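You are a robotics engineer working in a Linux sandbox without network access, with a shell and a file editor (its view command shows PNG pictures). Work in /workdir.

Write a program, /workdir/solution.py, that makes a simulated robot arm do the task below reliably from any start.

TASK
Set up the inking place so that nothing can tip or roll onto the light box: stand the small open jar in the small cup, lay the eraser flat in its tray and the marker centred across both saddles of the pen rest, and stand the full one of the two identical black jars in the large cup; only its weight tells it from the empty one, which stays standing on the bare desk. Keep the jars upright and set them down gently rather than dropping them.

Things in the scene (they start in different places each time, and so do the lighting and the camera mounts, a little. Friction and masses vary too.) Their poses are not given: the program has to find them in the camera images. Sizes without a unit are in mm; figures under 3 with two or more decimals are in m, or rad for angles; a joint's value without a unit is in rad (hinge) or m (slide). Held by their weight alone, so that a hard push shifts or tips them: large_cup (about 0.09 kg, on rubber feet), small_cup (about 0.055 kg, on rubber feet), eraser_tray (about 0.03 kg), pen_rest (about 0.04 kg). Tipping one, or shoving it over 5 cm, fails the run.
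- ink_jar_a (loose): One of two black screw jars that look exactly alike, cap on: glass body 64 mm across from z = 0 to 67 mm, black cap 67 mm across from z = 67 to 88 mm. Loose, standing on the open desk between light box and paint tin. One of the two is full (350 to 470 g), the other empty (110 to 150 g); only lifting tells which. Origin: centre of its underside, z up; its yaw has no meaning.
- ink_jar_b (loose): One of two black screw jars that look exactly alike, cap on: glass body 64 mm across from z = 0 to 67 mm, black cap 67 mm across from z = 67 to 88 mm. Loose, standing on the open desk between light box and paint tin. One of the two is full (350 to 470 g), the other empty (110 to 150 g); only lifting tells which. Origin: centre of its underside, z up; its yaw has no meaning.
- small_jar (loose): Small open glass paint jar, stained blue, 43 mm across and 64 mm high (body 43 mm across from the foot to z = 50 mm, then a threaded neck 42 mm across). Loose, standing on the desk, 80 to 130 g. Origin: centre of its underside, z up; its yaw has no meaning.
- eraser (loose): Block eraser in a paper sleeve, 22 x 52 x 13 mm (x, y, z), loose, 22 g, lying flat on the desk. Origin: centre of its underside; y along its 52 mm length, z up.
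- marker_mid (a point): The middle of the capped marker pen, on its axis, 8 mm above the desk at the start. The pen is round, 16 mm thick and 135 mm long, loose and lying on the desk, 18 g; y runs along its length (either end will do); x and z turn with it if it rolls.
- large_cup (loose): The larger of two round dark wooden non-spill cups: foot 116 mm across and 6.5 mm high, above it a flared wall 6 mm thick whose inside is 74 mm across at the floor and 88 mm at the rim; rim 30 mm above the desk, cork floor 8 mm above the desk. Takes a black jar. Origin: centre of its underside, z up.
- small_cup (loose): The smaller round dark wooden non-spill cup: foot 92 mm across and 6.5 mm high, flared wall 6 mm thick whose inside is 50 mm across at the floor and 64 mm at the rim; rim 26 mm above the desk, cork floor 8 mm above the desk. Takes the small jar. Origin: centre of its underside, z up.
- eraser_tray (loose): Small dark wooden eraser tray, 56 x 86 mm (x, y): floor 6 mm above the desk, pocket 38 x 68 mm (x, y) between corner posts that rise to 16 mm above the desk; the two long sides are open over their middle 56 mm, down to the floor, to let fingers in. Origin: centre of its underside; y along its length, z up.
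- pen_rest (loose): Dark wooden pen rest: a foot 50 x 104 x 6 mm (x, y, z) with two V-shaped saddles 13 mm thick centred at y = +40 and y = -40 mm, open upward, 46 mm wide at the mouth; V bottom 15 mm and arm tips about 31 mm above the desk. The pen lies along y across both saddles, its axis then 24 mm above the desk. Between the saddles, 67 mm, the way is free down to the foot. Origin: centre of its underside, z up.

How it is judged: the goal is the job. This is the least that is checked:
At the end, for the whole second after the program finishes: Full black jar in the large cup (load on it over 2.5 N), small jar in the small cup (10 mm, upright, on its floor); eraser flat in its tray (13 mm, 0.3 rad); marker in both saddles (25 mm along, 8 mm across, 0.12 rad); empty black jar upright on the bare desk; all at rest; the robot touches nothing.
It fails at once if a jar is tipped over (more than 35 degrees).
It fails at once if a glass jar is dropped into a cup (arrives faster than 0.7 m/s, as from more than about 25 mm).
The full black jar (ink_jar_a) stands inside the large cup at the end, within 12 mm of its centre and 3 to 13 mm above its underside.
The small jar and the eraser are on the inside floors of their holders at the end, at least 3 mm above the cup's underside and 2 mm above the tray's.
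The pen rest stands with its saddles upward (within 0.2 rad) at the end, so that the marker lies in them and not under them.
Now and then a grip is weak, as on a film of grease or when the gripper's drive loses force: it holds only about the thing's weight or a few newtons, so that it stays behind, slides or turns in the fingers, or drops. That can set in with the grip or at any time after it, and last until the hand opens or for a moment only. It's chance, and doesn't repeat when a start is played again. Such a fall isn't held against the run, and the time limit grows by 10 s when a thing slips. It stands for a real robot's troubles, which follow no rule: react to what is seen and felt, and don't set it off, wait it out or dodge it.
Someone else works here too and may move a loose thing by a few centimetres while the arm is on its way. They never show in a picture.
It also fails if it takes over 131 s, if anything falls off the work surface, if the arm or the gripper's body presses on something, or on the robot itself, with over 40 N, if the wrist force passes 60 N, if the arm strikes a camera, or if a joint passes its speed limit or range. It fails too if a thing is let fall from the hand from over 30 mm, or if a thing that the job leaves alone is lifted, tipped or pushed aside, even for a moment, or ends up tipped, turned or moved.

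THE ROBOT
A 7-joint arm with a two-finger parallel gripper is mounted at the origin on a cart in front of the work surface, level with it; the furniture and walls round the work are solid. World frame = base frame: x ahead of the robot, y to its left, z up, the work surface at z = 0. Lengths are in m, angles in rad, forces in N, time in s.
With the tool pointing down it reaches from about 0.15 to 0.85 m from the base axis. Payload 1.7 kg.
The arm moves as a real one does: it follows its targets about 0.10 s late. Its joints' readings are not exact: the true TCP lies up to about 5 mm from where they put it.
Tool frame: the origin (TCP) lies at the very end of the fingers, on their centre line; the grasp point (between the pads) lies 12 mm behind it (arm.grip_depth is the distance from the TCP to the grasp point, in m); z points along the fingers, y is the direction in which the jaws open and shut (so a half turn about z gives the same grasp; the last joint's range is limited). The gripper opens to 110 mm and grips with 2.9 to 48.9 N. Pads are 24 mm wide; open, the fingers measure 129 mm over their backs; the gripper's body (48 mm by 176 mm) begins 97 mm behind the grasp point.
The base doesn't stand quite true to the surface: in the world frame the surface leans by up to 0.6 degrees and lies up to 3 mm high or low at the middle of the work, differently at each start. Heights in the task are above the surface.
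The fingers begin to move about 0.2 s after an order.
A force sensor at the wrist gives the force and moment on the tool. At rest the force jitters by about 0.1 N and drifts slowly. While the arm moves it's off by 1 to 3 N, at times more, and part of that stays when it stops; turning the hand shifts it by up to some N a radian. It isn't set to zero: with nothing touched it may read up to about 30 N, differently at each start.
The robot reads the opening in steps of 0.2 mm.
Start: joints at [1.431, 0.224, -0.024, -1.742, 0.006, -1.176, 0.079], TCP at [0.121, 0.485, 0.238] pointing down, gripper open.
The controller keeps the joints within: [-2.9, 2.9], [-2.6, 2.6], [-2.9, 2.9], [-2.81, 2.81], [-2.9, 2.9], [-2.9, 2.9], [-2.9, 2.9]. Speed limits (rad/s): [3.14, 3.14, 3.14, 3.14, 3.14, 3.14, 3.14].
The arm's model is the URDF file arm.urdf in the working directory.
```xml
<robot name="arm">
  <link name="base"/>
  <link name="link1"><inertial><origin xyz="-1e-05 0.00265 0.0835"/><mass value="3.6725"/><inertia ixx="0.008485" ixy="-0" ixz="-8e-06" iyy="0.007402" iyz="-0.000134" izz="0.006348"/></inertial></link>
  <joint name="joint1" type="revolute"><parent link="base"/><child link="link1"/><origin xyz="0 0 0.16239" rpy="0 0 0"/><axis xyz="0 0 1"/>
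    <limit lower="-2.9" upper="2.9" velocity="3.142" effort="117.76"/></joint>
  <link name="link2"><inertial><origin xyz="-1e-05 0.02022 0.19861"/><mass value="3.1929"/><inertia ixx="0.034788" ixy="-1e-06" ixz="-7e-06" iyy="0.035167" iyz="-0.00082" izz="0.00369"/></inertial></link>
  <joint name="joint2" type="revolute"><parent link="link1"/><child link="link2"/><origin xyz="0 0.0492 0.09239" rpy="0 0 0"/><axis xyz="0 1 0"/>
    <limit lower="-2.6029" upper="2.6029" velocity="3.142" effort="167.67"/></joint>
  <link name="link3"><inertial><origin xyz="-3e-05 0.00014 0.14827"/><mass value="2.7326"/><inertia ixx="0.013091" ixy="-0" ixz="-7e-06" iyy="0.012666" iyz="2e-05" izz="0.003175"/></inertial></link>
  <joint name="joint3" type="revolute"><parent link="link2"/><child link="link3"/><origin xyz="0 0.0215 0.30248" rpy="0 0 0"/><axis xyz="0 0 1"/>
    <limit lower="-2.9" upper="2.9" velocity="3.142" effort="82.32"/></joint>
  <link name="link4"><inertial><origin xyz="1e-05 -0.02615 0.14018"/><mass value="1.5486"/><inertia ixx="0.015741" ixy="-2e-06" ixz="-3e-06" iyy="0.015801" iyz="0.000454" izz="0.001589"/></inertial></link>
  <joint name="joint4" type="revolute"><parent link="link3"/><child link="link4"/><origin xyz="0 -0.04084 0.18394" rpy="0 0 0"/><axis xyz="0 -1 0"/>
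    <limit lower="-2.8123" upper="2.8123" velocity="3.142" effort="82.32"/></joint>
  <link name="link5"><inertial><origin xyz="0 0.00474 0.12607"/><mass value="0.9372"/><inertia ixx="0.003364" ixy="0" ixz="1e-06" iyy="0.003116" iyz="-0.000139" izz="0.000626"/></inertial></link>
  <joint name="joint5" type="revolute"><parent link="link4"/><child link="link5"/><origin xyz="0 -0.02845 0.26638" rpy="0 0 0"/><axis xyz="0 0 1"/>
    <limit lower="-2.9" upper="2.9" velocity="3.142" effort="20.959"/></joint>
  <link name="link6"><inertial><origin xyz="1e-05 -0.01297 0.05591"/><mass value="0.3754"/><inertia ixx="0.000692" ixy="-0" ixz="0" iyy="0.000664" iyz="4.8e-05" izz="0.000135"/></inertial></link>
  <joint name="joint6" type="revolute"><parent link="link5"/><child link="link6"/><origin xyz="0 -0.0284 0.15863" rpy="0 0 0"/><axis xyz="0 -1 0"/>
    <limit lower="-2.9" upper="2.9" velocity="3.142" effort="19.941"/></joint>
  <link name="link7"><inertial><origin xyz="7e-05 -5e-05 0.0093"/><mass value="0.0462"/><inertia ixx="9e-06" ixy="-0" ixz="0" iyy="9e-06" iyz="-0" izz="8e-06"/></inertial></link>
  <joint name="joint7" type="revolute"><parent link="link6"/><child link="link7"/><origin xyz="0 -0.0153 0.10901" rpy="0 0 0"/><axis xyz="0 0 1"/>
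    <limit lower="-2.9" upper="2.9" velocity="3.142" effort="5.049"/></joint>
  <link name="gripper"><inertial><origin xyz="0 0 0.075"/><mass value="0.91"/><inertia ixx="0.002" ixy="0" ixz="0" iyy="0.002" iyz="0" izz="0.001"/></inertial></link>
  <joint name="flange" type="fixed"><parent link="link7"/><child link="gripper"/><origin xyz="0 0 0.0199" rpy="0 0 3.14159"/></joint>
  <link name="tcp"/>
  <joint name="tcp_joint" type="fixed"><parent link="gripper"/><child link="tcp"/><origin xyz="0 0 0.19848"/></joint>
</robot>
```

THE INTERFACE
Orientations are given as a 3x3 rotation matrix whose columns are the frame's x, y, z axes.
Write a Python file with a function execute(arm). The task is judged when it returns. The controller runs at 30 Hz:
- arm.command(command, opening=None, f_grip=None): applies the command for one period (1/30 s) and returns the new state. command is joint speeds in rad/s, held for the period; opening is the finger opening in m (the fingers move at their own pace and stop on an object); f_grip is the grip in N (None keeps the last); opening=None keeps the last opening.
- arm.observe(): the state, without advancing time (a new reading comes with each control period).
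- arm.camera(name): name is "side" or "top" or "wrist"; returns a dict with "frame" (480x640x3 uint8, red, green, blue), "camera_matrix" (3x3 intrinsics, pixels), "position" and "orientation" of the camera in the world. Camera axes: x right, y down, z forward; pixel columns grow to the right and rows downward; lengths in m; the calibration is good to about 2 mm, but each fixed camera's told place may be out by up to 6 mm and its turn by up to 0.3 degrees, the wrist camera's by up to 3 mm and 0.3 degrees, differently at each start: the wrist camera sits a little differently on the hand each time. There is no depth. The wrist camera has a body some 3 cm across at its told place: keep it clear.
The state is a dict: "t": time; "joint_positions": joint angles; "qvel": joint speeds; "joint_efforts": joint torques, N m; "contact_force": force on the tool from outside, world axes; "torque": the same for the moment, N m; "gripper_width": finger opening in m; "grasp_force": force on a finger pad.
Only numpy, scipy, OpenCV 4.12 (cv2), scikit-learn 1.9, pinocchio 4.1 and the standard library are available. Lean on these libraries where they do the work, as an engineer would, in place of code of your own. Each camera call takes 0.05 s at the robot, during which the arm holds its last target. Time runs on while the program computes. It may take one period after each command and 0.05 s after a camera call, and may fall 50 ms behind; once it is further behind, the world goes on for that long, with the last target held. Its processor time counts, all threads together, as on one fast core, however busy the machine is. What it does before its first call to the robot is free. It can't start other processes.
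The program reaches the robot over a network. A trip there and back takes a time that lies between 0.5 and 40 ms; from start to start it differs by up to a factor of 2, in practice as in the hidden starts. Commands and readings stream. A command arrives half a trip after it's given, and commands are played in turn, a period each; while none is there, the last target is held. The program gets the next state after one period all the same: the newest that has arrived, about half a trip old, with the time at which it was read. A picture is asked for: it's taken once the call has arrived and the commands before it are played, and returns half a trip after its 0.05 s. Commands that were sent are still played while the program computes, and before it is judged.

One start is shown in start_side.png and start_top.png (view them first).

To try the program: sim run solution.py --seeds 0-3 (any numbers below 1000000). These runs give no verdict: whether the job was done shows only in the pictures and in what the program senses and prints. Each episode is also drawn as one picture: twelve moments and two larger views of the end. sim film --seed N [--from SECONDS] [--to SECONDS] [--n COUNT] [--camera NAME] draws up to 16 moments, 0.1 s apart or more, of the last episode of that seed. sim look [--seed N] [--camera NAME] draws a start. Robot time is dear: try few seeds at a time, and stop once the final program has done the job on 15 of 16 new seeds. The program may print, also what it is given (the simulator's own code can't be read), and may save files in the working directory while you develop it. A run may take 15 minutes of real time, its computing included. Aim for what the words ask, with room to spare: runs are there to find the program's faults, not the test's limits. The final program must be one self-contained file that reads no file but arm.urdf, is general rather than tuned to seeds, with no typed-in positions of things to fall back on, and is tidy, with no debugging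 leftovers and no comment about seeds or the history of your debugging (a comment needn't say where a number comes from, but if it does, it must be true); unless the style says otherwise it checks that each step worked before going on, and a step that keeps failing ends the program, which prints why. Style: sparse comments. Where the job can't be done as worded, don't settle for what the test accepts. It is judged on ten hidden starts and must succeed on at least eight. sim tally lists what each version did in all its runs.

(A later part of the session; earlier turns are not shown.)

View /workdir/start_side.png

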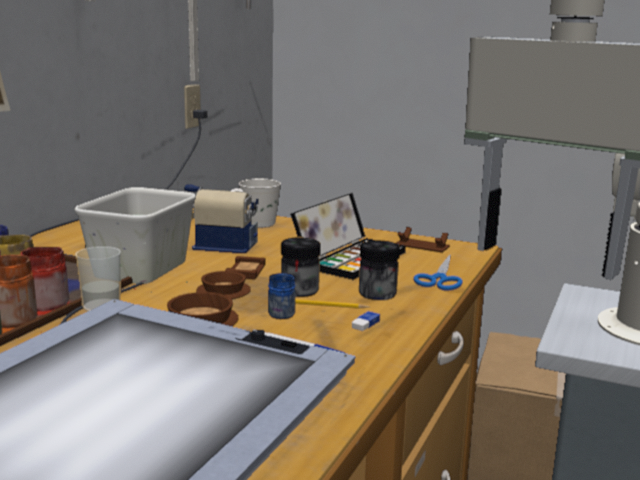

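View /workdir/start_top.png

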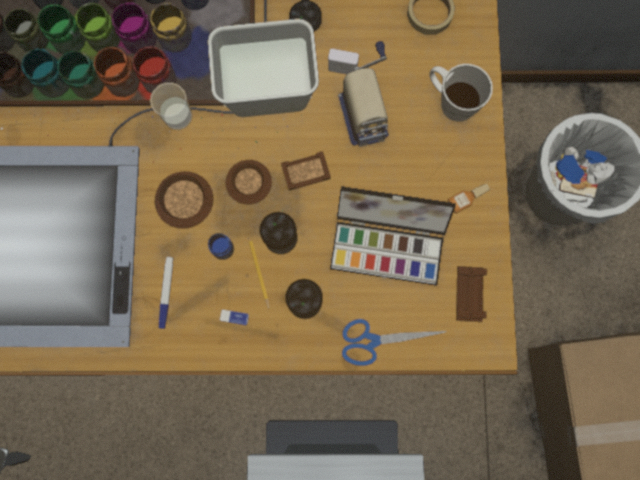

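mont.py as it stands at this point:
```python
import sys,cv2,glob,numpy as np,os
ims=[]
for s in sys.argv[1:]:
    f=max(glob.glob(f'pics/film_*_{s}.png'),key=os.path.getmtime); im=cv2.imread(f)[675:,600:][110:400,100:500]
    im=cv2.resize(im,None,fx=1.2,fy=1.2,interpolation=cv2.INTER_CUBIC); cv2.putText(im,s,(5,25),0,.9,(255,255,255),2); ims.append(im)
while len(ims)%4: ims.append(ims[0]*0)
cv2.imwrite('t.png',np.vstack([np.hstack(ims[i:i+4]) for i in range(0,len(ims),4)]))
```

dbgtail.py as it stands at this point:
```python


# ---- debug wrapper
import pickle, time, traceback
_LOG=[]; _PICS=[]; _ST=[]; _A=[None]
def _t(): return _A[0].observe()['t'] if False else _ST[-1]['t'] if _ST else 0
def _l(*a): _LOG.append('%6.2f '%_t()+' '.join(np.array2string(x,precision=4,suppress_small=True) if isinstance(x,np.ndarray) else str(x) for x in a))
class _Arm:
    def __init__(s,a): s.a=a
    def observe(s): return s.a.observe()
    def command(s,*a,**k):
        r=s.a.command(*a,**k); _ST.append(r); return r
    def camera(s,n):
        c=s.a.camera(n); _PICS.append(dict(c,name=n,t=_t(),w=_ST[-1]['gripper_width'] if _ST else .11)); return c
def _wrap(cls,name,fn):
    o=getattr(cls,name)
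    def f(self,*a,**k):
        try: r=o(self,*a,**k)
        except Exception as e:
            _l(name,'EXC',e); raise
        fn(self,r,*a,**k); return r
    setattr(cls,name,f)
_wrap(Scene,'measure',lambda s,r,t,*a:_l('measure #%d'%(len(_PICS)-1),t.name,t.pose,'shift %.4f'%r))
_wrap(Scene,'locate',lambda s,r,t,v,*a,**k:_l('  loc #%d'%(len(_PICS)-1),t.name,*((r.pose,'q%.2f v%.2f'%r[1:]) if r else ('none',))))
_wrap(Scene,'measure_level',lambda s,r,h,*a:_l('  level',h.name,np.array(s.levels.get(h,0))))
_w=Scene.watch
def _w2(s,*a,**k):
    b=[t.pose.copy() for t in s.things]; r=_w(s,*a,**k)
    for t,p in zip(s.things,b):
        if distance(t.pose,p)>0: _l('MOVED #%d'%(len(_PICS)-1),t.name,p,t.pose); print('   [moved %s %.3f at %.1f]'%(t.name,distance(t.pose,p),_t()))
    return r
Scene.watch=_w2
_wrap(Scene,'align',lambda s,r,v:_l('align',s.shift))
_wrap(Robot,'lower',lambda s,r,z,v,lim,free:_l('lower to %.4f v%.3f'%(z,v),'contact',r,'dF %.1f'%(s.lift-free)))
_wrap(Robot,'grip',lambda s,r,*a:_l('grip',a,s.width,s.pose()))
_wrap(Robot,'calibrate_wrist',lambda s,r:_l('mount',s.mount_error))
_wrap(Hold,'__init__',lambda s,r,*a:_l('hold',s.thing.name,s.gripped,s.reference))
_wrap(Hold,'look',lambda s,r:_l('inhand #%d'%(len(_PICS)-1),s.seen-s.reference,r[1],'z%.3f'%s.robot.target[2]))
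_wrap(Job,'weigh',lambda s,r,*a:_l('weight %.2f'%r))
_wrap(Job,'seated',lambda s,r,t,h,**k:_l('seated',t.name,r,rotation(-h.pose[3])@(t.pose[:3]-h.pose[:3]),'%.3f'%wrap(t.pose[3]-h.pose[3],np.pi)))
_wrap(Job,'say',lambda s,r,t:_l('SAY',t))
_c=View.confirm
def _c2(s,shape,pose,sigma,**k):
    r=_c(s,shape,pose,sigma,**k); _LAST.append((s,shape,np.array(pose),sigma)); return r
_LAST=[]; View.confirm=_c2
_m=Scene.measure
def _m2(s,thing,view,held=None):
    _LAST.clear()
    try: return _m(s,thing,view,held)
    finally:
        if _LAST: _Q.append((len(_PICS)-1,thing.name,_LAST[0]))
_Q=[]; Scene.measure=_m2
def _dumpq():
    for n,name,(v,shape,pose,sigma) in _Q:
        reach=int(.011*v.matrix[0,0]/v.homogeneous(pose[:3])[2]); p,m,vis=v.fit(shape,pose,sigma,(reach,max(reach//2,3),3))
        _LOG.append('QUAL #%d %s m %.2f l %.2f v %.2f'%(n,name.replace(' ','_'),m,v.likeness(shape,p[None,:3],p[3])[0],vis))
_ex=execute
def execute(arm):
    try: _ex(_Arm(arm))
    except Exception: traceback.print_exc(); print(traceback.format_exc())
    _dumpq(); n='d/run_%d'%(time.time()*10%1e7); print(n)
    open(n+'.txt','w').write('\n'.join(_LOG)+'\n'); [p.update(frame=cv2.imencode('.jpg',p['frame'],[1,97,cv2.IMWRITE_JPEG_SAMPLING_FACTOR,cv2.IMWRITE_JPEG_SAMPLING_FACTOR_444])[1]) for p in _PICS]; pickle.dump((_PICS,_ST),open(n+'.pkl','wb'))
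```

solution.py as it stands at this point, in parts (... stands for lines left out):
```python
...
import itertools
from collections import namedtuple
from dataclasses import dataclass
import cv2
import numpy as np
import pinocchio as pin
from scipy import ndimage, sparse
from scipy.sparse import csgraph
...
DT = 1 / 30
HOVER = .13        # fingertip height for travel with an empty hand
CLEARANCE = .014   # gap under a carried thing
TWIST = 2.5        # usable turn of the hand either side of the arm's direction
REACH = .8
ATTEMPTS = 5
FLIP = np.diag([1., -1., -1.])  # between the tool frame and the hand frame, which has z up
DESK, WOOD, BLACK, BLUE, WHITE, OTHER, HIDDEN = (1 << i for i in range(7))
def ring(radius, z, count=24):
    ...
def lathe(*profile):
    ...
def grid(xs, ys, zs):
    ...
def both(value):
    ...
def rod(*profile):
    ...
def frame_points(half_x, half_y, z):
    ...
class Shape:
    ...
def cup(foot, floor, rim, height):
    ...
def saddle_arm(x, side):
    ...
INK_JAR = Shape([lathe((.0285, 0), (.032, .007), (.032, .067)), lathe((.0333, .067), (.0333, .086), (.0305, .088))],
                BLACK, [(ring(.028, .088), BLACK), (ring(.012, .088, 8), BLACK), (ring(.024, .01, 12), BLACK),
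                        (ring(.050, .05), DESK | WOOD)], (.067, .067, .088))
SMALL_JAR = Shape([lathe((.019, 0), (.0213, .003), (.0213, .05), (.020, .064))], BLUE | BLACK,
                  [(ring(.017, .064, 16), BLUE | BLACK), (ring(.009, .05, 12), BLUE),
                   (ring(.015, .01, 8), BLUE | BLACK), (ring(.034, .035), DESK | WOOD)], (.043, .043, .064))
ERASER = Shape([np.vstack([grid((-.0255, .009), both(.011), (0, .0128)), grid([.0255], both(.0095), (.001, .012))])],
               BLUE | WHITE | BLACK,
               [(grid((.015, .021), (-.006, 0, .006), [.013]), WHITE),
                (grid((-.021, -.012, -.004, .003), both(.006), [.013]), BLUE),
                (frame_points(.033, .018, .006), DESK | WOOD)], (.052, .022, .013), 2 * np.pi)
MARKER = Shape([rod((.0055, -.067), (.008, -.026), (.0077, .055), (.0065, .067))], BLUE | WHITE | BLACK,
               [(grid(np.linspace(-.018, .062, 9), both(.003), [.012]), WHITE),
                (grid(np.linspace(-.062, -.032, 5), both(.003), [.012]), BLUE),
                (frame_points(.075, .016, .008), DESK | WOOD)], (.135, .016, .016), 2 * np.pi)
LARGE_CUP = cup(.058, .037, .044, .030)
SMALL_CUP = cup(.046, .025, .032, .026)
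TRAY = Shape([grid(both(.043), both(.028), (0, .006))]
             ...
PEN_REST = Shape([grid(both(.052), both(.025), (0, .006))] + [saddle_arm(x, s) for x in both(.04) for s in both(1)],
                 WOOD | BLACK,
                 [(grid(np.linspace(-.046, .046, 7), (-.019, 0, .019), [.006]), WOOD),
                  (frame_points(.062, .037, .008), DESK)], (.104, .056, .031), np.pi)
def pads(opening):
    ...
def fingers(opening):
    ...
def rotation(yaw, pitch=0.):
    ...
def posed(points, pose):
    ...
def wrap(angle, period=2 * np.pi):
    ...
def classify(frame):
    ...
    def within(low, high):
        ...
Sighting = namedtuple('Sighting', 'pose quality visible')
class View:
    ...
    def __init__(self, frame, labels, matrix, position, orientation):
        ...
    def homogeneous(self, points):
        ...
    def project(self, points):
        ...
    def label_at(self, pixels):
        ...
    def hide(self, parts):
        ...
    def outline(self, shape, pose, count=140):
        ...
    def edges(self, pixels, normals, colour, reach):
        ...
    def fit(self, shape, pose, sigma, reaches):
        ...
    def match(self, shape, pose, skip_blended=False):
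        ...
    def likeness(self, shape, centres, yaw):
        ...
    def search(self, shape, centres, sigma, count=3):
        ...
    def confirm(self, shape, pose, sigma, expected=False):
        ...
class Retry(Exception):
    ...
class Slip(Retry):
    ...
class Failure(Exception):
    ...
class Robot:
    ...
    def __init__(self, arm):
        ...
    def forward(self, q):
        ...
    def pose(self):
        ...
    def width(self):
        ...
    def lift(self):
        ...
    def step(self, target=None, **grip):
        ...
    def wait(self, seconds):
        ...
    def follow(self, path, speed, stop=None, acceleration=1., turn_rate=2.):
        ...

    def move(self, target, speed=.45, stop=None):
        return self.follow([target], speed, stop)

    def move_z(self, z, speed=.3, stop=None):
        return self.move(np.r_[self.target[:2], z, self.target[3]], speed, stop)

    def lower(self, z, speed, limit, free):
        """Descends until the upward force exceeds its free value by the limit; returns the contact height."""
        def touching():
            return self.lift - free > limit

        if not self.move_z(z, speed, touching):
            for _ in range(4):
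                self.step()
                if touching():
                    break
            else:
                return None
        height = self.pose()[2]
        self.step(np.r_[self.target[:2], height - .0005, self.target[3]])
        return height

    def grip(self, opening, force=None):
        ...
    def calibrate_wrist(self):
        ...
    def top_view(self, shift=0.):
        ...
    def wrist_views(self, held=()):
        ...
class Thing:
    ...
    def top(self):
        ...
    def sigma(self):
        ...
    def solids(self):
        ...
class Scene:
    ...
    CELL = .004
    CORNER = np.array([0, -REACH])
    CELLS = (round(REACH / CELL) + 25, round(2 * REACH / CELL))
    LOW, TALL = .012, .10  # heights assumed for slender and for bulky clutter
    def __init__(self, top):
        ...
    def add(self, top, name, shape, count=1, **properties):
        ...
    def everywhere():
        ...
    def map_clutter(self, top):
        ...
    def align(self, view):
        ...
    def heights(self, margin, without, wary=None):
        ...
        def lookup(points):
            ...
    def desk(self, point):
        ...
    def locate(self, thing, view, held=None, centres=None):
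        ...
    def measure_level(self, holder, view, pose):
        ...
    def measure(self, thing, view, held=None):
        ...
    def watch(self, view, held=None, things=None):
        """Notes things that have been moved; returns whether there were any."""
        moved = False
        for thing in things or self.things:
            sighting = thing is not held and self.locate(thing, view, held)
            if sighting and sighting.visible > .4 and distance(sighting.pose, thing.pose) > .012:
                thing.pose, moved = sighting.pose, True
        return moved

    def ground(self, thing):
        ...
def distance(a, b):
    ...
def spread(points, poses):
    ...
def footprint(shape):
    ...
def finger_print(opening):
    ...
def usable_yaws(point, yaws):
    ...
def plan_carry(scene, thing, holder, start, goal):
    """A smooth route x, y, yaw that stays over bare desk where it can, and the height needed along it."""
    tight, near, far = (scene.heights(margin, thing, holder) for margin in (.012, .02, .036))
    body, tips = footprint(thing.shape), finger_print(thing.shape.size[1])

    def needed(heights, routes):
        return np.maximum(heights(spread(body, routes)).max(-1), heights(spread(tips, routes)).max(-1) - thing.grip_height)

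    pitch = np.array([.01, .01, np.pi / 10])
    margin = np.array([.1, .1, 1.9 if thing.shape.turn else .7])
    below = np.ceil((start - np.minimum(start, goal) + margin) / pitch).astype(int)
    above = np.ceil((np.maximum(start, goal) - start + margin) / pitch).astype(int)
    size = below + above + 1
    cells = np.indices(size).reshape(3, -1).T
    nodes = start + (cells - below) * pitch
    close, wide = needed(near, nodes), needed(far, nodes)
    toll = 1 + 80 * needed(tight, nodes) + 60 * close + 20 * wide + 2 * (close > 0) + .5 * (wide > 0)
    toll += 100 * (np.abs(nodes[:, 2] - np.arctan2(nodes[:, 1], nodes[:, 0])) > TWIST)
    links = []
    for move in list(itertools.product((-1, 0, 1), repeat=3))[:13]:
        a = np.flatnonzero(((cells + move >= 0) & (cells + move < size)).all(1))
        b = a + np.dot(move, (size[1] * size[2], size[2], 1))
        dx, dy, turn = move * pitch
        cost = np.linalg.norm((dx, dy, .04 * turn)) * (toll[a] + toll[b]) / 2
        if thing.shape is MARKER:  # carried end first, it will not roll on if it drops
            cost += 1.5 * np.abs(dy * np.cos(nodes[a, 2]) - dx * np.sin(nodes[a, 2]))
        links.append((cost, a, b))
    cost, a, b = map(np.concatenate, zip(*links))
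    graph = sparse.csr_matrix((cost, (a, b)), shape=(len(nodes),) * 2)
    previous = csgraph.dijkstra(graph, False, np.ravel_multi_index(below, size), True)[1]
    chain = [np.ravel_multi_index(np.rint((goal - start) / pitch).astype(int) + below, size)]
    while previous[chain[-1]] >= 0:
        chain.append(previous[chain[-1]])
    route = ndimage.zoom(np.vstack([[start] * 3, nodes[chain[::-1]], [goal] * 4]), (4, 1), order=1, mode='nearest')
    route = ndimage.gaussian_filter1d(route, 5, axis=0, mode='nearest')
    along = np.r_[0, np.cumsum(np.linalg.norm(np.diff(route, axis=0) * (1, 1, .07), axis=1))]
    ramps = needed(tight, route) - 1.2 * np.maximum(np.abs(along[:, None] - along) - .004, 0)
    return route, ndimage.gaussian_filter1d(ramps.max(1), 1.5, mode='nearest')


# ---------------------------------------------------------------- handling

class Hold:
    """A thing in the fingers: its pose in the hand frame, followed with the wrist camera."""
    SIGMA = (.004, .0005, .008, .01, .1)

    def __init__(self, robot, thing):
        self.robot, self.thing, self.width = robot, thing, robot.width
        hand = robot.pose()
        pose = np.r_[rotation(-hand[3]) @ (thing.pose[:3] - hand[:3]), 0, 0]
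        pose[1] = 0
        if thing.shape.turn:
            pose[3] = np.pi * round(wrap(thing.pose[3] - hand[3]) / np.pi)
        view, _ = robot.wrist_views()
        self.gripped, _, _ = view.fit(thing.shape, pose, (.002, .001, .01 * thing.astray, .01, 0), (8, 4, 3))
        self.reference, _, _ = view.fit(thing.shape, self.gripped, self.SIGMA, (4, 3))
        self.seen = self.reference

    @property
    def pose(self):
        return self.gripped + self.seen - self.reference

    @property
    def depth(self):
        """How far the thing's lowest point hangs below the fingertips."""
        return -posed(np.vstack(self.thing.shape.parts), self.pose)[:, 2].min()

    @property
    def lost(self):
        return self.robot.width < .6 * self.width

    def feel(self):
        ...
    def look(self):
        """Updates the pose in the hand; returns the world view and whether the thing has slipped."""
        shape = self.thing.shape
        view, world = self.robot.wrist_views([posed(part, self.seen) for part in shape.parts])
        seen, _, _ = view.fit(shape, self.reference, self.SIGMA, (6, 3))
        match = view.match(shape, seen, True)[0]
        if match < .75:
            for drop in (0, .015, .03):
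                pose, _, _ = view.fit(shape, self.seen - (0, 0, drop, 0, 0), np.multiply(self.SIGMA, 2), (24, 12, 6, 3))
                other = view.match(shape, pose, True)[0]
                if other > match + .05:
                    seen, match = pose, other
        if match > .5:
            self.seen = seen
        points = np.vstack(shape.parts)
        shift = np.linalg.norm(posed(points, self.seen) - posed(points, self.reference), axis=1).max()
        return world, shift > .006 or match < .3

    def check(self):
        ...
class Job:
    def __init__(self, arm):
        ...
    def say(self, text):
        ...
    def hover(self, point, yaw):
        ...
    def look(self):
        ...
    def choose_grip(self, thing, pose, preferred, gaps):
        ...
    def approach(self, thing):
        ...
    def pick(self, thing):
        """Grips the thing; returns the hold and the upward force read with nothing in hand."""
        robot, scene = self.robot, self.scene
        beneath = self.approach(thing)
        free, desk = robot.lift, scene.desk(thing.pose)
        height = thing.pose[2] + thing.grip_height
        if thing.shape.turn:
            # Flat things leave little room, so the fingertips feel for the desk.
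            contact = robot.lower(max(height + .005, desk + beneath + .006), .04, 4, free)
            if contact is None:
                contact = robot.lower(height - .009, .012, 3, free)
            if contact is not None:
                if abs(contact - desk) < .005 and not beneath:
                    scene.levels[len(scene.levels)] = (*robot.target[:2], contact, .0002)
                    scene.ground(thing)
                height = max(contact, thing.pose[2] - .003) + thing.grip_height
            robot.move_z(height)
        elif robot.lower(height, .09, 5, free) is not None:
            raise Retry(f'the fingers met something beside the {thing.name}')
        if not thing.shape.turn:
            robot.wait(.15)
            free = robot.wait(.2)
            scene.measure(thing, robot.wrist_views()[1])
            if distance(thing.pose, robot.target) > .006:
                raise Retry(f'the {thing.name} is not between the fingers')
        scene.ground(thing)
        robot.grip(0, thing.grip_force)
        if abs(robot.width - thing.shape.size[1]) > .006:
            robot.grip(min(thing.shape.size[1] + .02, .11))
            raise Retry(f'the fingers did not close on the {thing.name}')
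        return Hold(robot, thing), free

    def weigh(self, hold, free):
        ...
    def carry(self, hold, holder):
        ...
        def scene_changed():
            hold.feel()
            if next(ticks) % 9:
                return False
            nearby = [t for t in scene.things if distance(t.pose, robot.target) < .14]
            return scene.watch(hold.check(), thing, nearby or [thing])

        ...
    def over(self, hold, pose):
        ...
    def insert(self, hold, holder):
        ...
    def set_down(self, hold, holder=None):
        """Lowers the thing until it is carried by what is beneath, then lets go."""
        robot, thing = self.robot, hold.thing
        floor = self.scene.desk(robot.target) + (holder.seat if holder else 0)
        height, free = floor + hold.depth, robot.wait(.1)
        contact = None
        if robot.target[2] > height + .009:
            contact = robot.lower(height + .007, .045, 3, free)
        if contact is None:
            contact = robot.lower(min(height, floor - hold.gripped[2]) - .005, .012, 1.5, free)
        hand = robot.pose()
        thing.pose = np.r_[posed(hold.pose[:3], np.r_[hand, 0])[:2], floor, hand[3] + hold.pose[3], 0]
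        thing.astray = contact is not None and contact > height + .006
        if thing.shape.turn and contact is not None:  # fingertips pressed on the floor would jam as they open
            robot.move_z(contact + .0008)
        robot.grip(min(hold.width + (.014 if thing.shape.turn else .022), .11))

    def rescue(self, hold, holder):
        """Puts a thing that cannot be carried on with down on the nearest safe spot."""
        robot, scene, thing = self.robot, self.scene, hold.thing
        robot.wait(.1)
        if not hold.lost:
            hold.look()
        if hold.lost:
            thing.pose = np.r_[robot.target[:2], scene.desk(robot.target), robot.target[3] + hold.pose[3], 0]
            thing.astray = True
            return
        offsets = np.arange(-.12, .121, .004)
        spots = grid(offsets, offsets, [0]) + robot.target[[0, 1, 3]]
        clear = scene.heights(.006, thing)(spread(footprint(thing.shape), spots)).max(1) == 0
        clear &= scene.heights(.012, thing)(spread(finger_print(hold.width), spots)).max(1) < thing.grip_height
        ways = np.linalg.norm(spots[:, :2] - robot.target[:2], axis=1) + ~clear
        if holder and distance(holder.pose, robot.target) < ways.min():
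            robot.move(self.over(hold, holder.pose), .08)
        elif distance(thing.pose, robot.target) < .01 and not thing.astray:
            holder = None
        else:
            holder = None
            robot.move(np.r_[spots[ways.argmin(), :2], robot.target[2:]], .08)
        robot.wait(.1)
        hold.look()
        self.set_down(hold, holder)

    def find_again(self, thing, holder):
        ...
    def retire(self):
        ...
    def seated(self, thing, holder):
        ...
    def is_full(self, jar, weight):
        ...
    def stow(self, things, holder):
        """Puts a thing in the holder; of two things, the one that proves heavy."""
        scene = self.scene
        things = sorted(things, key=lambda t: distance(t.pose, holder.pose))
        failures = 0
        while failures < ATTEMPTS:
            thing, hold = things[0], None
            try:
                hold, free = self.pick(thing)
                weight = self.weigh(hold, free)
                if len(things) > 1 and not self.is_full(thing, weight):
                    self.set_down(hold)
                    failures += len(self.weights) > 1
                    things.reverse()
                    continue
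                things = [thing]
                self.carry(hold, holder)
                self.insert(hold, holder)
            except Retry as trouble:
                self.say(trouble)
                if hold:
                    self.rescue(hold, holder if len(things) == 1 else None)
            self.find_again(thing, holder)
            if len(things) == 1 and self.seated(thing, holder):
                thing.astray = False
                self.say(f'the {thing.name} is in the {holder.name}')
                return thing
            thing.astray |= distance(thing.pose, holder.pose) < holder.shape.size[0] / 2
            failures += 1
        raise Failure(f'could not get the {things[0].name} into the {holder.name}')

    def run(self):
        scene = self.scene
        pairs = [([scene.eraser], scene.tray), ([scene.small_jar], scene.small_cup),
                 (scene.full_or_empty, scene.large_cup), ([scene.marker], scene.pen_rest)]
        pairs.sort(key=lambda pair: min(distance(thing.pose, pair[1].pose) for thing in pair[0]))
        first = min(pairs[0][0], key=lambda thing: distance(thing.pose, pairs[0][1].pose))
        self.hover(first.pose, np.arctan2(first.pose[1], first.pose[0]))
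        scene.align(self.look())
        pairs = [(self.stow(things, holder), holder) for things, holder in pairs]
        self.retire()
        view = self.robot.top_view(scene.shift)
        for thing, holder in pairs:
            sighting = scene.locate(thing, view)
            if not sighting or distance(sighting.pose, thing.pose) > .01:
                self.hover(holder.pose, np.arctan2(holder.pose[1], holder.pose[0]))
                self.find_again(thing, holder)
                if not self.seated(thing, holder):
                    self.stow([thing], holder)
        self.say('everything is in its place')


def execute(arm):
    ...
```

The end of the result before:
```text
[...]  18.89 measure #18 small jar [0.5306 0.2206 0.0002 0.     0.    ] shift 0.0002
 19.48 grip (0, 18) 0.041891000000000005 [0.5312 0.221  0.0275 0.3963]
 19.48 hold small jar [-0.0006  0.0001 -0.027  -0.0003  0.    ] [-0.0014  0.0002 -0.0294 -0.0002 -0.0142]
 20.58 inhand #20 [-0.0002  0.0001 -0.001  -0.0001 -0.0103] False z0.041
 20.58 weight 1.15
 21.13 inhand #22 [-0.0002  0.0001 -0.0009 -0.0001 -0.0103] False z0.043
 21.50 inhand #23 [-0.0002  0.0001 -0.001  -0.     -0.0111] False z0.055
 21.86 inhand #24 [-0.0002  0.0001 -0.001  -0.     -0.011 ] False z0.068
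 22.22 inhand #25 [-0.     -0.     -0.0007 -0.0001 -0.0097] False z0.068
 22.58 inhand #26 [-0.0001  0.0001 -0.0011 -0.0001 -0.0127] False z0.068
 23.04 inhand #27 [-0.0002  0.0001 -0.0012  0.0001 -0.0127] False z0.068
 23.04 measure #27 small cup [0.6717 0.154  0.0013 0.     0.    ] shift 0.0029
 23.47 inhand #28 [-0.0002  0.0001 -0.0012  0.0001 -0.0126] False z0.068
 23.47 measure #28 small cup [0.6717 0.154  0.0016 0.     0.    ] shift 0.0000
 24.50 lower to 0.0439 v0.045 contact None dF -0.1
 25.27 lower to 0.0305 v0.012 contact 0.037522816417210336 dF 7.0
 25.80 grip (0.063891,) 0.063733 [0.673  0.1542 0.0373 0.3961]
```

```bash
cd /workdir; python - <<'E'
s=open('solution.py').read()
def rep(a,b):
    global s
    assert s.count(a)==1,(s.count(a),a)
    s=s.replace(a,b)
rep('''    def lower(self, z, speed, limit, free):
        """Descends until the upward force exceeds its free value by the limit; returns the contact height."""
        def touching():
            return self.lift - free > limit
''','''    def lower(self, z, speed, limit, free, hold=None):
        """Descends until the upward force rises by the limit or the hold is lost; returns the height of that."""
        def touching():
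            return self.lift - free > limit or (hold is not None and hold.lost)
''')
rep("robot.lower(height + .007, .045, 3, free)","robot.lower(height + .007, .045, 3, free, hold)")
rep("- .005, .012, 1.5, free)","- .005, .012, 1.5, free, hold)")
rep('''        if holder and distance(holder.pose, robot.target) < ways.min():
            robot.move(self.over(hold, holder.pose), .08)
        elif distance(thing.pose, robot.target) < .01 and not thing.astray:
            holder = None
        else:
            holder = None
            robot.move(np.r_[spots[ways.argmin(), :2], robot.target[2:]], .08)
''','''        landed = robot.target[2] - hold.depth < scene.desk(robot.target) + .004
        unmoved = distance(thing.pose, robot.target) < .01 and not thing.astray
        if holder and distance(holder.pose, robot.target) < ways.min():
            robot.move(self.over(hold, holder.pose), .08)
        else:
            holder = None
            if not landed and not unmoved:
                robot.move(np.r_[spots[ways.argmin(), :2], robot.target[2:]], .08)
''')
rep("                    self.set_down(hold)\n","                    self.set_down(hold)\n                    self.find_again(thing, holder)\n")
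rep("for thing in things or self.things:","for thing in self.things if things is None else things:")
rep("nearby or [thing])","nearby)")
rep('''        self.say('everything is in its place')
''','''        empty, = [jar for jar in scene.full_or_empty if jar not in dict(pairs)]
        if not scene.locate(empty, view):
            self.hover(empty.pose, np.arctan2(empty.pose[1], empty.pose[0]))
            self.find_again(empty, scene.large_cup)
        self.say('everything is in its place')
''')
open('solution.py','w').write(s)
s=open('dbgtail.py').read()
s=s.replace("lambda s,r,z,v,lim,free:","lambda s,r,z,v,lim,free,*a:")
open('dbgtail.py','w').write(s)
E
cat > inj.py <<'E'

# ---- self-made drops
_I=dict(on=None,done=set(),arm=None); _rng=np.random.default_rng()
_cmd=_Arm.command
def _cmd2(s,v,opening=None,f_grip=None):
    a=_I['arm']
    if a and distance(a['job'].robot.target,a['holder'].pose)<a['d']:
        _I['on']=dict(a,n=0); _I['arm']=None; print('   [inject %s d=%.3f z=%.3f at %.1f]'%(a['hold'].thing.name,a['d'],a['job'].robot.target[2],_t())); _l('INJECT')
    o=_I['on']
    if o and opening is not None: _I['on']=o=None
    if o:
        h=o['hold']; o['n']+=1
        if o['n']==1: opening=h.width+.005
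        if o['n']==7 and h.thing.shape.turn: opening=0
    r=dict(_cmd(s,v,opening=opening,f_grip=f_grip))
    if o: r['gripper_width']=min(r['gripper_width'],h.width); r['grasp_force']=h.thing.grip_force
    return r
_Arm.command=_cmd2
_carry=Job.carry
def _carry2(s,hold,holder):
    if hold.thing.name not in _I['done']:
        _I['done'].add(hold.thing.name); D=distance(s.robot.target,holder.pose)
        _I['arm']=dict(job=s,hold=hold,holder=holder,d=_rng.uniform(min(LO,.9*D),min(HI,.98*D)))
    return _carry(s,hold,holder)
Job.carry=_carry2
E
(cat solution.py dbgtail.py inj.py; echo "LO,HI=.13,.6") > drop.py; sim run drop.py --seeds 23-25
```

```text
seed 23: ran (111.72 s, 1.55 s of it while the program computed)
  peaks (forces smoothed over 0.04 s; joint_speed as a share of its limit): {'wrist_N': 15.66, 'joint_speed': 0.51}; upsets: ['large_cup was moved 27 mm at 2.4 s']
  printed:
       [moved large cup 0.027 at 3.5]
      7.6 s: this black jar weighs 4.4 N
       [inject black jar d=0.142 z=0.065 at 8.3]
      8.9 s: the black jar slid in the fingers
     21.9 s: the black jar is in the large cup
       [inject small jar d=0.207 z=0.043 at 28.4]
     28.9 s: the small jar slid in the fingers
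     44.2 s: the small jar is in the small cup
       [inject eraser d=0.249 z=0.041 at 52.3]
     52.7 s: the eraser slid in the fingers
     61.9 s: the eraser slid in the fingers
     79.8 s: the eraser is in the eraser tray
       [inject marker d=0.179 z=0.020 at 91.8]
     92.2 s: the marker slid in the fingers
    107.9 s: the marker is in the pen rest
    110.1 s: everything is in its place
    d/run_2312812
seed 24: ran (101.74 s, 1.75 s of it while the program computed)
  peaks (forces smoothed over 0.04 s; joint_speed as a share of its limit): {'wrist_N': 13.81, 'joint_speed': 0.6}; upsets: ['large_cup was moved 35 mm at 3.8 s']
  printed:
       [moved large cup 0.035 at 9.4]
       [inject eraser d=0.101 z=0.021 at 10.2]
     10.7 s: the eraser slid in the fingers
     23.3 s: the eraser is in the eraser tray
     29.1 s: this black jar weighs 4.0 N
       [inject black jar d=0.091 z=0.089 at 29.9]
     30.4 s: the black jar slid in the fingers
       [moved large cup 0.014 at 33.9]
     47.5 s: the black jar is in the large cup
       [inject small jar d=0.196 z=0.043 at 54.7]
     55.2 s: the small jar slid in the fingers
     70.5 s: the small jar is in the small cup
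       [inject marker d=0.133 z=0.049 at 82.0]
     82.4 s: the marker slid in the fingers
     97.1 s: the marker is in the pen rest
    100.1 s: everything is in its place
    d/run_2312521
seed 25: ran (116.02 s, 1.98 s of it while the program computed)
  peaks (forces smoothed over 0.04 s; joint_speed as a share of its limit): {'wrist_N': 16.06, 'joint_speed': 0.52}
  printed:
       [inject small jar d=0.160 z=0.042 at 8.7]
      9.2 s: the small jar slid in the fingers
     25.0 s: the small jar is in the small cup
     29.5 s: the grip on the black jar went weak
     36.7 s: this black jar weighs 1.4 N
     45.0 s: this black jar weighs 4.7 N
       [inject black jar d=0.209 z=0.072 at 47.0]
     47.3 s: the black jar slid in the fingers
     63.1 s: the black jar is in the large cup
       [inject eraser d=0.260 z=0.017 at 70.9]
     71.4 s: the eraser slid in the fingers
     85.2 s: the eraser is in the eraser tray
       [inject marker d=0.360 z=0.031 at 95.3]
     95.8 s: the marker slid in the fingers
    112.1 s: the marker is in the pen rest
    114.3 s: everything is in its place
    d/run_2312965
seed 23 drawn, picture: /workdir/pics/film_39_23.png
seed 24 drawn, picture: /workdir/pics/film_39_24.png
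seed 25 drawn, picture: /workdir/pics/film_39_25.png
3 run
```

```bash
cd /workdir; for r in 2312812 2312521 2312965; do echo == $r; grep -v ' loc \|level\|QUAL' d/run_$r.txt | grep -A13 INJECT | cut -c1-130; done; python mont.py 23 24 25
```

View /workdir/t.png

```text
== 2312812
  8.30 INJECT
  8.50 inhand #10 [ 0.     -0.      0.      0.0002 -0.0005] False z0.083
  8.87 inhand #11 [-0.0178  0.014  -0.0441  0.0066  0.0265] True z0.090
  8.87 SAY the black jar slid in the fingers
  9.03 inhand #12 [-0.0282  0.0199 -0.0416  0.0175  0.0456] True z0.090
  9.18 inhand #13 [-0.0283  0.0203 -0.0435  0.0213  0.024 ] True z0.090
  9.55 lower to 0.0399 v0.012 contact 0.09117411378858437 dF 3.0
 10.05 grip (0.08671100000000001,) 0.086553 [0.6068 0.1911 0.0911 0.3926]
 10.85 seated black jar False [-0.1164  0.0198  0.0016] 0.414
 11.65 measure #15 black jar [0.5768 0.2043 0.0049 0.4139 0.    ] shift 0.0002
 12.47 measure #16 black jar [0.5769 0.2044 0.005  0.4139 0.    ] shift 0.0002
 13.63 lower to 0.0450 v0.090 contact None dF -0.5
 13.97 measure #17 black jar [0.577  0.2044 0.0042 0.4139 0.    ] shift 0.0001
 14.59 grip (0, 30) 0.065526 [0.5771 0.2041 0.0454 0.3401]
--
 28.38 INJECT
 28.55 inhand #35 [-0.      0.     -0.0002 -0.0001 -0.0029] False z0.043
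 28.91 inhand #36 [-0.0192  0.0034 -0.013  -0.0002  0.0206] True z0.043
 28.91 SAY the small jar slid in the fingers
 29.07 inhand #37 [-0.0316  0.0064 -0.0128 -0.      0.0248] True z0.043
 29.24 inhand #38 [-0.0315  0.0066 -0.014  -0.0007  0.0096] True z0.043
 31.20 lower to 0.0244 v0.012 contact None dF 0.0
 31.70 grip (0.064054,) 0.06389600000000001 [0.5084 0.2158 0.0247 0.4513]
 32.80 seated small jar False [-0.1625 -0.0786  0.002 ] 0.451
 33.59 measure #40 small jar [0.4778 0.2077 0.0031 0.4505 0.    ] shift 0.0005
 34.59 measure #41 small jar [0.4779 0.2078 0.0029 0.4505 0.    ] shift 0.0001
 35.62 lower to 0.0289 v0.090 contact None dF 0.1
 35.96 measure #42 small jar [0.4777 0.2078 0.0022 0.4505 0.    ] shift 0.0002
 36.55 grip (0, 18) 0.042054 [0.478  0.2078 0.0292 0.4105]
--
 52.30 INJECT
 52.37 inhand #63 [ 0.0004 -0.0002  0.0008 -0.0016 -0.0266] False z0.046
 52.73 inhand #64 [ 0.0004 -0.0002  0.0008 -0.0016 -0.0266] True z0.092
 52.73 SAY the eraser slid in the fingers
 52.89 inhand #65 [ 0.0004 -0.0002  0.0008 -0.0016 -0.0266] True z0.092
 53.65 inhand #66 [ 0.0004 -0.0002  0.0008 -0.0016 -0.0266] True z0.092
 53.88 lower to 0.0123 v0.045 contact 0.09222828671931113 dF 0.0
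 54.61 grip (0.034701,) 0.034556 [0.4852 0.1841 0.0933 2.3708]
 55.41 seated eraser False [0.1463 0.1991 0.0028] 0.869
 56.54 measure #68 eraser [0.4624 0.127  0.0062 2.6349 0.    ] shift 0.0026
 58.01 measure #69 eraser [0.4627 0.1264 0.0055 2.6562 0.    ] shift 0.0007
 58.83 lower to 0.0214 v0.040 contact None dF -0.3
 60.10 lower to -0.0010 v0.012 contact 0.008724751880931053 dF 8.5
 60.77 grip (0, 15) 0.021353 [0.4626 0.1262 0.0113 2.6564]
--
 91.83 INJECT
 91.87 inhand #112 [-0.0001 -0.0001 -0.0009  0.0011  0.0138] False z0.020
 92.23 inhand #113 [-0.0035 -0.0051 -0.0241 -0.1568 -0.1889] True z0.020
 92.23 SAY the marker slid in the fingers
 92.40 inhand #114 [-0.004  -0.0082 -0.0213 -0.247  -0.2915] True z0.020
 92.56 inhand #115 [ 0.0008 -0.0093 -0.0206 -0.2693 -0.1905] True z0.020
 92.78 lower to -0.0002 v0.012 contact 0.01998144762882001 dF -0.0
 93.48 grip (0.029322,) 0.029177 [ 0.3778  0.2163  0.021  -1.2144]
 94.62 seated marker False [-0.1245 -0.1142  0.0027] -1.560
 95.62 measure #117 marker [ 0.371   0.1994  0.003  -1.5092  0.    ] shift 0.0075
 96.98 measure #118 marker [ 0.3712  0.199   0.003  -1.5088  0.    ] shift 0.0004
 97.97 lower to 0.0100 v0.040 contact None dF 0.0
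 98.78 lower to -0.0040 v0.012 contact 0.002879191105644857 dF 17.9
 99.41 grip (0, 15) 0.015159 [ 0.371   0.1987  0.0049 -1.509 ]
== 2312521
 10.16 INJECT
 10.32 inhand #9 [ 0.0003 -0.0001  0.0007 -0.0001 -0.0138] False z0.030
 10.69 inhand #10 [ 0.0003 -0.0001  0.0007 -0.0001 -0.0138] True z0.033
 10.69 SAY the eraser slid in the fingers
 11.92 seated eraser False [-0.0167  0.0846 -0.0032] 0.039
 12.84 measure #12 eraser [0.5581 0.2364 0.0035 2.0262 0.    ] shift 0.0014
 14.10 measure #13 eraser [0.5587 0.2358 0.0016 2.0266 0.    ] shift 0.0009
 15.06 lower to 0.0105 v0.040 contact None dF -0.3
 15.72 lower to -0.0049 v0.012 contact 0.005116361917974238 dF 9.8
 16.39 grip (0, 15) 0.020701 [0.5589 0.2359 0.0079 2.0268]
 16.39 hold eraser [-0.0002  0.0002 -0.0061  0.0025  0.    ] [ 0.0006  0.0001 -0.0047  0.0026 -0.046 ]
 17.48 inhand #15 [ 0.0005 -0.0001  0.0009 -0.0009 -0.0225] False z0.022
 17.48 weight 0.37
 18.32 inhand #17 [ 0.0004 -0.0001  0.001  -0.0009 -0.0227] False z0.038
--
 29.93 INJECT
 30.03 inhand #29 [-0.      0.     -0.0001 -0.0002  0.0001] False z0.089
 30.40 inhand #30 [ 0.0045  0.005  -0.0369  0.002  -0.2308] True z0.099
 30.40 SAY the black jar slid in the fingers
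 30.57 inhand #31 [ 0.0045  0.005  -0.0369  0.002  -0.2308] True z0.099
 31.47 inhand #32 [ 0.0045  0.005  -0.0369  0.002  -0.2308] True z0.099
 31.93 lower to 0.0966 v0.045 contact None dF -0.1
 32.59 lower to 0.0412 v0.012 contact 0.09123129529390253 dF 4.6
 33.09 grip (0.0872,) 0.08704200000000001 [0.5684 0.0918 0.091  1.0445]
 33.89 MOVED #33 large cup [0.6455 0.0283 0.0005 0.     0.    ] [0.6556 0.0189 0.0001 0.     0.    ]
 33.89 seated black jar False [-0.0596  0.087   0.0056] 0.000
 35.32 measure #34 black jar [0.5976 0.105  0.0061 0.     0.    ] shift 0.0017
 36.17 measure #35 black jar [0.5978 0.105  0.0061 0.     0.    ] shift 0.0003
 37.33 lower to 0.0461 v0.090 contact None dF 0.1
--
 54.72 INJECT
 54.88 inhand #57 [-0.0001  0.0001 -0.0004 -0.0004 -0.0034] False z0.043
 55.24 inhand #58 [-0.007  -0.0013 -0.0139 -0.0008 -0.0007] True z0.043
 55.24 SAY the small jar slid in the fingers
 55.40 inhand #59 [-0.0137 -0.0017 -0.0193 -0.0002 -0.0523] True z0.043
 55.56 inhand #60 [-0.0133 -0.0014 -0.0191 -0.0001 -0.0511] True z0.043
 57.52 lower to 0.0238 v0.012 contact None dF -0.0
 58.02 grip (0.064543,) 0.064385 [ 0.542   0.0839  0.0243 -0.3866]
 59.12 seated small jar False [-0.138  -0.067   0.0016] -0.387
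 60.31 measure #62 small jar [ 0.5303  0.0876  0.0039 -0.3871  0.    ] shift 0.0003
 61.30 measure #63 small jar [ 0.5303  0.0873  0.0033 -0.3871  0.    ] shift 0.0003
 62.36 lower to 0.0293 v0.090 contact None dF 0.1
 62.69 measure #64 small jar [ 0.5301  0.087   0.0024 -0.3871  0.    ] shift 0.0004
 63.29 grip (0, 18) 0.042706 [0.5308 0.0872 0.0299 0.163 ]
--
 81.99 INJECT
 82.36 inhand #94 [-0.0025 -0.0012 -0.034   0.011   0.0845] True z0.049
 82.36 SAY the marker slid in the fingers
 82.53 inhand #95 [-0.0206  0.0003 -0.0431  0.042   0.1016] True z0.049
 82.69 inhand #96 [-0.0213  0.0008 -0.0437  0.0453  0.152 ] True z0.049
 82.92 lower to -0.0009 v0.012 contact 0.0498977894570313 dF 0.2
 83.62 grip (0.029159,) 0.029014 [ 0.4058 -0.1912  0.0511 -1.6666]
 84.62 seated marker False [-0.0376  0.0957  0.0016] 1.553
 85.31 measure #98 marker [ 0.4097 -0.1724  0.0008 -1.6468  0.    ] shift 0.0003
 86.57 measure #99 marker [ 0.4092 -0.1723  0.0005 -1.6439  0.    ] shift 0.0005
 87.59 lower to 0.0075 v0.040 contact None dF 0.1
 88.42 lower to -0.0065 v0.012 contact 9.279189909838781e-05 dF 16.8
 88.99 grip (0, 15) 0.015159 [ 0.4091 -0.1723  0.0021 -1.6438]
 88.99 hold marker [-0.0001  0.0003 -0.002  -0.006   0.    ] [-0.0005  0.0005 -0.0042 -0.0003  0.0612]
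== 2312965
  8.73 INJECT
  8.80 inhand #9 [-0.0001  0.0001 -0.0008 -0.0001 -0.0085] False z0.042
  9.16 inhand #10 [-0.0074  0.0013 -0.0041  0.0014  0.0956] True z0.048
  9.16 SAY the small jar slid in the fingers
  9.32 inhand #11 [-0.014   0.0027 -0.0141 -0.0046  0.0605] True z0.048
  9.55 inhand #12 [-0.0134  0.0026 -0.0142 -0.0104  0.0575] True z0.048
 12.04 lower to 0.0222 v0.012 contact None dF -0.1
 12.54 grip (0.064543,) 0.064385 [0.5643 0.1979 0.0225 0.6552]
 13.68 seated small jar False [-0.1256  0.028   0.0015] 0.644
 14.57 measure #14 small jar [0.551  0.191  0.0007 0.6445 0.    ] shift 0.0001
 15.53 measure #15 small jar [0.5512 0.1909 0.001  0.6445 0.    ] shift 0.0003
 16.58 lower to 0.0270 v0.090 contact None dF -0.2
 16.92 measure #16 small jar [0.5511 0.1905 0.0006 0.6445 0.    ] shift 0.0004
 17.52 grip (0, 18) 0.041891000000000005 [0.5513 0.1909 0.0273 0.8576]
--
 46.98 INJECT
 47.33 inhand #52 [-0.0008  0.0001 -0.018   0.0036  0.0338] True z0.059
 47.33 SAY the black jar slid in the fingers
 47.50 inhand #53 [-0.0004 -0.     -0.0149  0.0026 -0.0032] True z0.059
 47.66 inhand #54 [-0.0005 -0.0001 -0.0149  0.0017 -0.002 ] True z0.059
 49.62 lower to 0.0400 v0.012 contact None dF 0.4
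 50.12 grip (0.087363,) 0.087205 [ 0.4758  0.202   0.0403 -0.2193]
 51.19 seated black jar False [-0.1581 -0.0796  0.0037] -0.217
 52.45 measure #56 black jar [ 0.4742  0.203   0.0031 -0.2172  0.    ] shift 0.0008
 53.31 measure #57 black jar [ 0.4744  0.2029  0.0033 -0.2172  0.    ] shift 0.0002
 54.48 lower to 0.0433 v0.090 contact None dF -0.3
 54.81 measure #58 black jar [ 0.4744  0.2025  0.0024 -0.2172  0.    ] shift 0.0003
 55.43 grip (0, 30) 0.064222 [0.4746 0.2028 0.0437 0.4027]
 55.43 hold black jar [-0.0029  0.0005 -0.0443  0.      0.    ] [-0.0005 -0.     -0.0412 -0.0002  0.0034]
--
 70.94 INJECT
 71.08 inhand #79 [ 0.0002 -0.0001  0.0004 -0.0002 -0.0084] False z0.017
 71.44 inhand #80 [ 0.0002 -0.0001  0.0004 -0.0002 -0.0084] True z0.018
 71.44 SAY the eraser slid in the fingers
 72.73 seated eraser False [0.1653 0.1786 0.0009] 0.664
 73.66 measure #82 eraser [ 0.5259  0.2162 -0.0003  2.1489  0.    ] shift 0.0005
 74.92 measure #83 eraser [ 0.5267  0.2157 -0.0014  2.1488  0.    ] shift 0.0009
 75.88 lower to 0.0067 v0.040 contact None dF -0.3
 76.48 lower to -0.0079 v0.012 contact 0.0022346083035389708 dF 10.6
 77.15 grip (0, 15) 0.020701 [0.5266 0.2155 0.0048 2.1489]
 77.15 hold eraser [ 0.0001  0.0003 -0.0055  0.0015  0.    ] [ 0.0008  0.0002 -0.0043  0.0011 -0.038 ]
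 78.25 inhand #85 [ 0.0004 -0.0001  0.0009 -0.0005 -0.0198] False z0.019
 78.25 weight 0.55
 78.95 inhand #87 [ 0.0004 -0.0001  0.0009 -0.0005 -0.0192] False z0.021
--
 95.28 INJECT
 95.47 inhand #109 [-0.0001  0.0001 -0.0008 -0.0006  0.0035] False z0.024
 95.84 inhand #110 [-0.0029 -0.0003 -0.0109 -0.1237  0.189 ] True z0.019
 95.84 SAY the marker slid in the fingers
 97.13 seated marker False [-0.0133 -0.3361  0.0033] -1.422
 98.16 measure #112 marker [ 0.4273 -0.0087  0.0037  4.7606  0.    ] shift 0.0005
 99.35 measure #113 marker [ 0.4269 -0.0087  0.0031  4.7615  0.    ] shift 0.0004
100.34 lower to 0.0101 v0.040 contact None dF -0.2
101.14 lower to -0.0039 v0.012 contact 0.003086236288933536 dF 18.1
101.78 grip (0, 15) 0.015159 [ 0.4266 -0.0089  0.0051 -1.5219]
101.78 hold marker [-0.0003  0.0006 -0.0037 -0.0073  0.    ] [-0.0005  0.0006 -0.0048 -0.0046  0.0292]
102.88 inhand #115 [-0.001  -0.0002 -0.0003 -0.0026 -0.0006] False z0.019
102.88 weight 0.16
103.59 inhand #117 [-0.001  -0.0002 -0.0003 -0.0027 -0.0003] False z0.021
```

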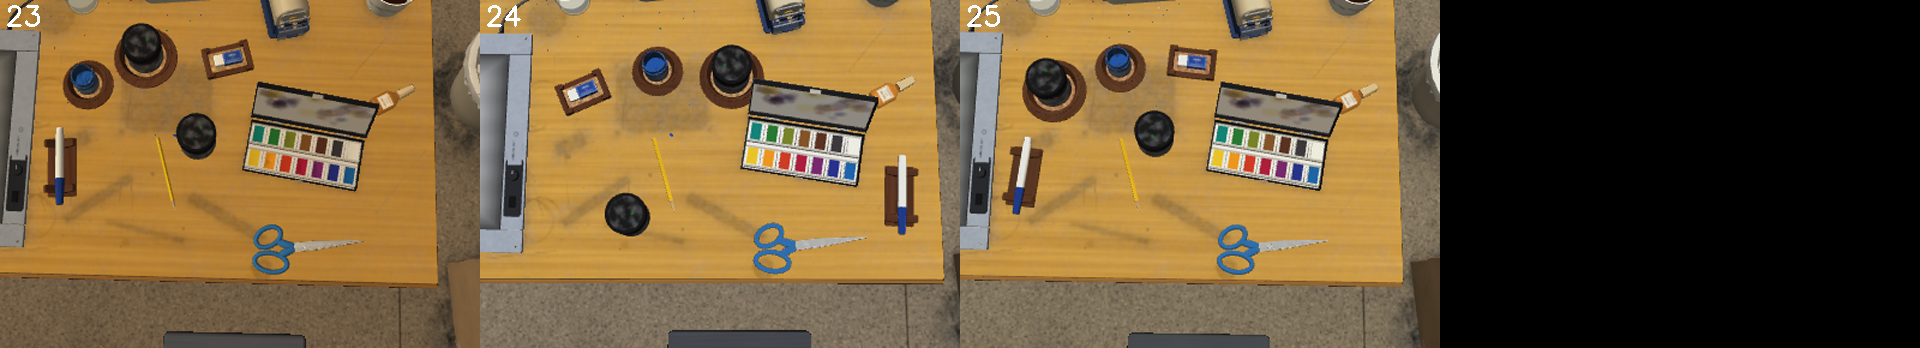

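```bash
cd /workdir; python - <<'E'
s=open('solution.py').read()
def rep(a,b):
    global s
    assert s.count(a)==1,(s.count(a),a)
    s=s.replace(a,b)
rep('''        if contact is None:
            contact = robot.lower(min(height, floor''','''        if contact is None and robot.target[2] > height + .002:
            contact = robot.lower(min(height, floor''')
rep('''        robot.wait(.1)
        hold.look()
        self.set_down(hold, holder)
''','''        robot.wait(.1)
        hold.look()
        self.set_down(hold, holder)
        thing.astray |= hold.shift > .006
''')
rep('''    @property
    def lost(self):''','''    @property
    def shift(self):
        points = np.vstack(self.thing.shape.parts)
        return np.linalg.norm(posed(points, self.seen) - posed(points, self.reference), axis=1).max()

    @property
    def lost(self):''')
rep('''        points = np.vstack(shape.parts)
        shift = np.linalg.norm(posed(points, self.seen) - posed(points, self.reference), axis=1).max()
        return world, shift > .006 or match < .3''','''        return world, self.shift > .006 or match < .3''')
open('solution.py','w').write(s)
E
(cat solution.py dbgtail.py inj.py; echo "LO,HI=.02,.085") > drop.py; sim run drop.py --seeds 26-28; python mont.py 26 27 28
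```

View /workdir/t.png

```text
seed 26: ran (28.62 s, 1.23 s of it while the program computed)
  peaks (forces smoothed over 0.04 s; joint_speed as a share of its limit): {'wrist_N': 10.4, 'joint_speed': 0.56}
  printed:
       [inject eraser d=0.028 z=0.032 at 11.5]
     12.0 s: the eraser slid in the fingers
     13.3 s: the eraser is in the eraser tray
     19.0 s: this black jar weighs 4.2 N
       [inject black jar d=0.077 z=0.086 at 21.2]
     21.5 s: the black jar slid in the fingers
    stopped: the black jar is nowhere to be seen standing or lying as it should
    d/run_2314552
seed 27: ran (39.07 s, 1.0 s of it while the program computed)
  peaks (forces smoothed over 0.04 s; joint_speed as a share of its limit): {'wrist_N': 2.51, 'joint_speed': 0.36}; upsets: ['large_cup was moved 32 mm at 2.5 s']
  printed:
       [moved large cup 0.033 at 3.8]
       [inject small jar d=0.042 z=0.073 at 10.0]
     10.4 s: the small jar slid in the fingers
     18.4 s: the small jar is not in sight
     23.8 s: the small jar is not in sight
     29.3 s: the small jar is not in sight
     34.7 s: the small jar is not in sight
    stopped: could not get the small jar into the small cup
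    d/run_2314804
seed 28: ran (17.95 s, 0.98 s of it while the program computed)
  peaks (forces smoothed over 0.04 s; joint_speed as a share of its limit): {'wrist_N': 5.55, 'joint_speed': 0.27}
  printed:
      7.8 s: this black jar weighs 4.7 N
       [inject black jar d=0.085 z=0.090 at 8.9]
      9.4 s: the black jar slid in the fingers
    stopped: the black jar is nowhere to be seen standing or lying as it should
    d/run_2314219
seed 26 drawn, picture: /workdir/pics/film_42_26.png
seed 27 drawn, picture: /workdir/pics/film_42_27.png
seed 28 drawn, picture: /workdir/pics/film_42_28.png
3 run
```

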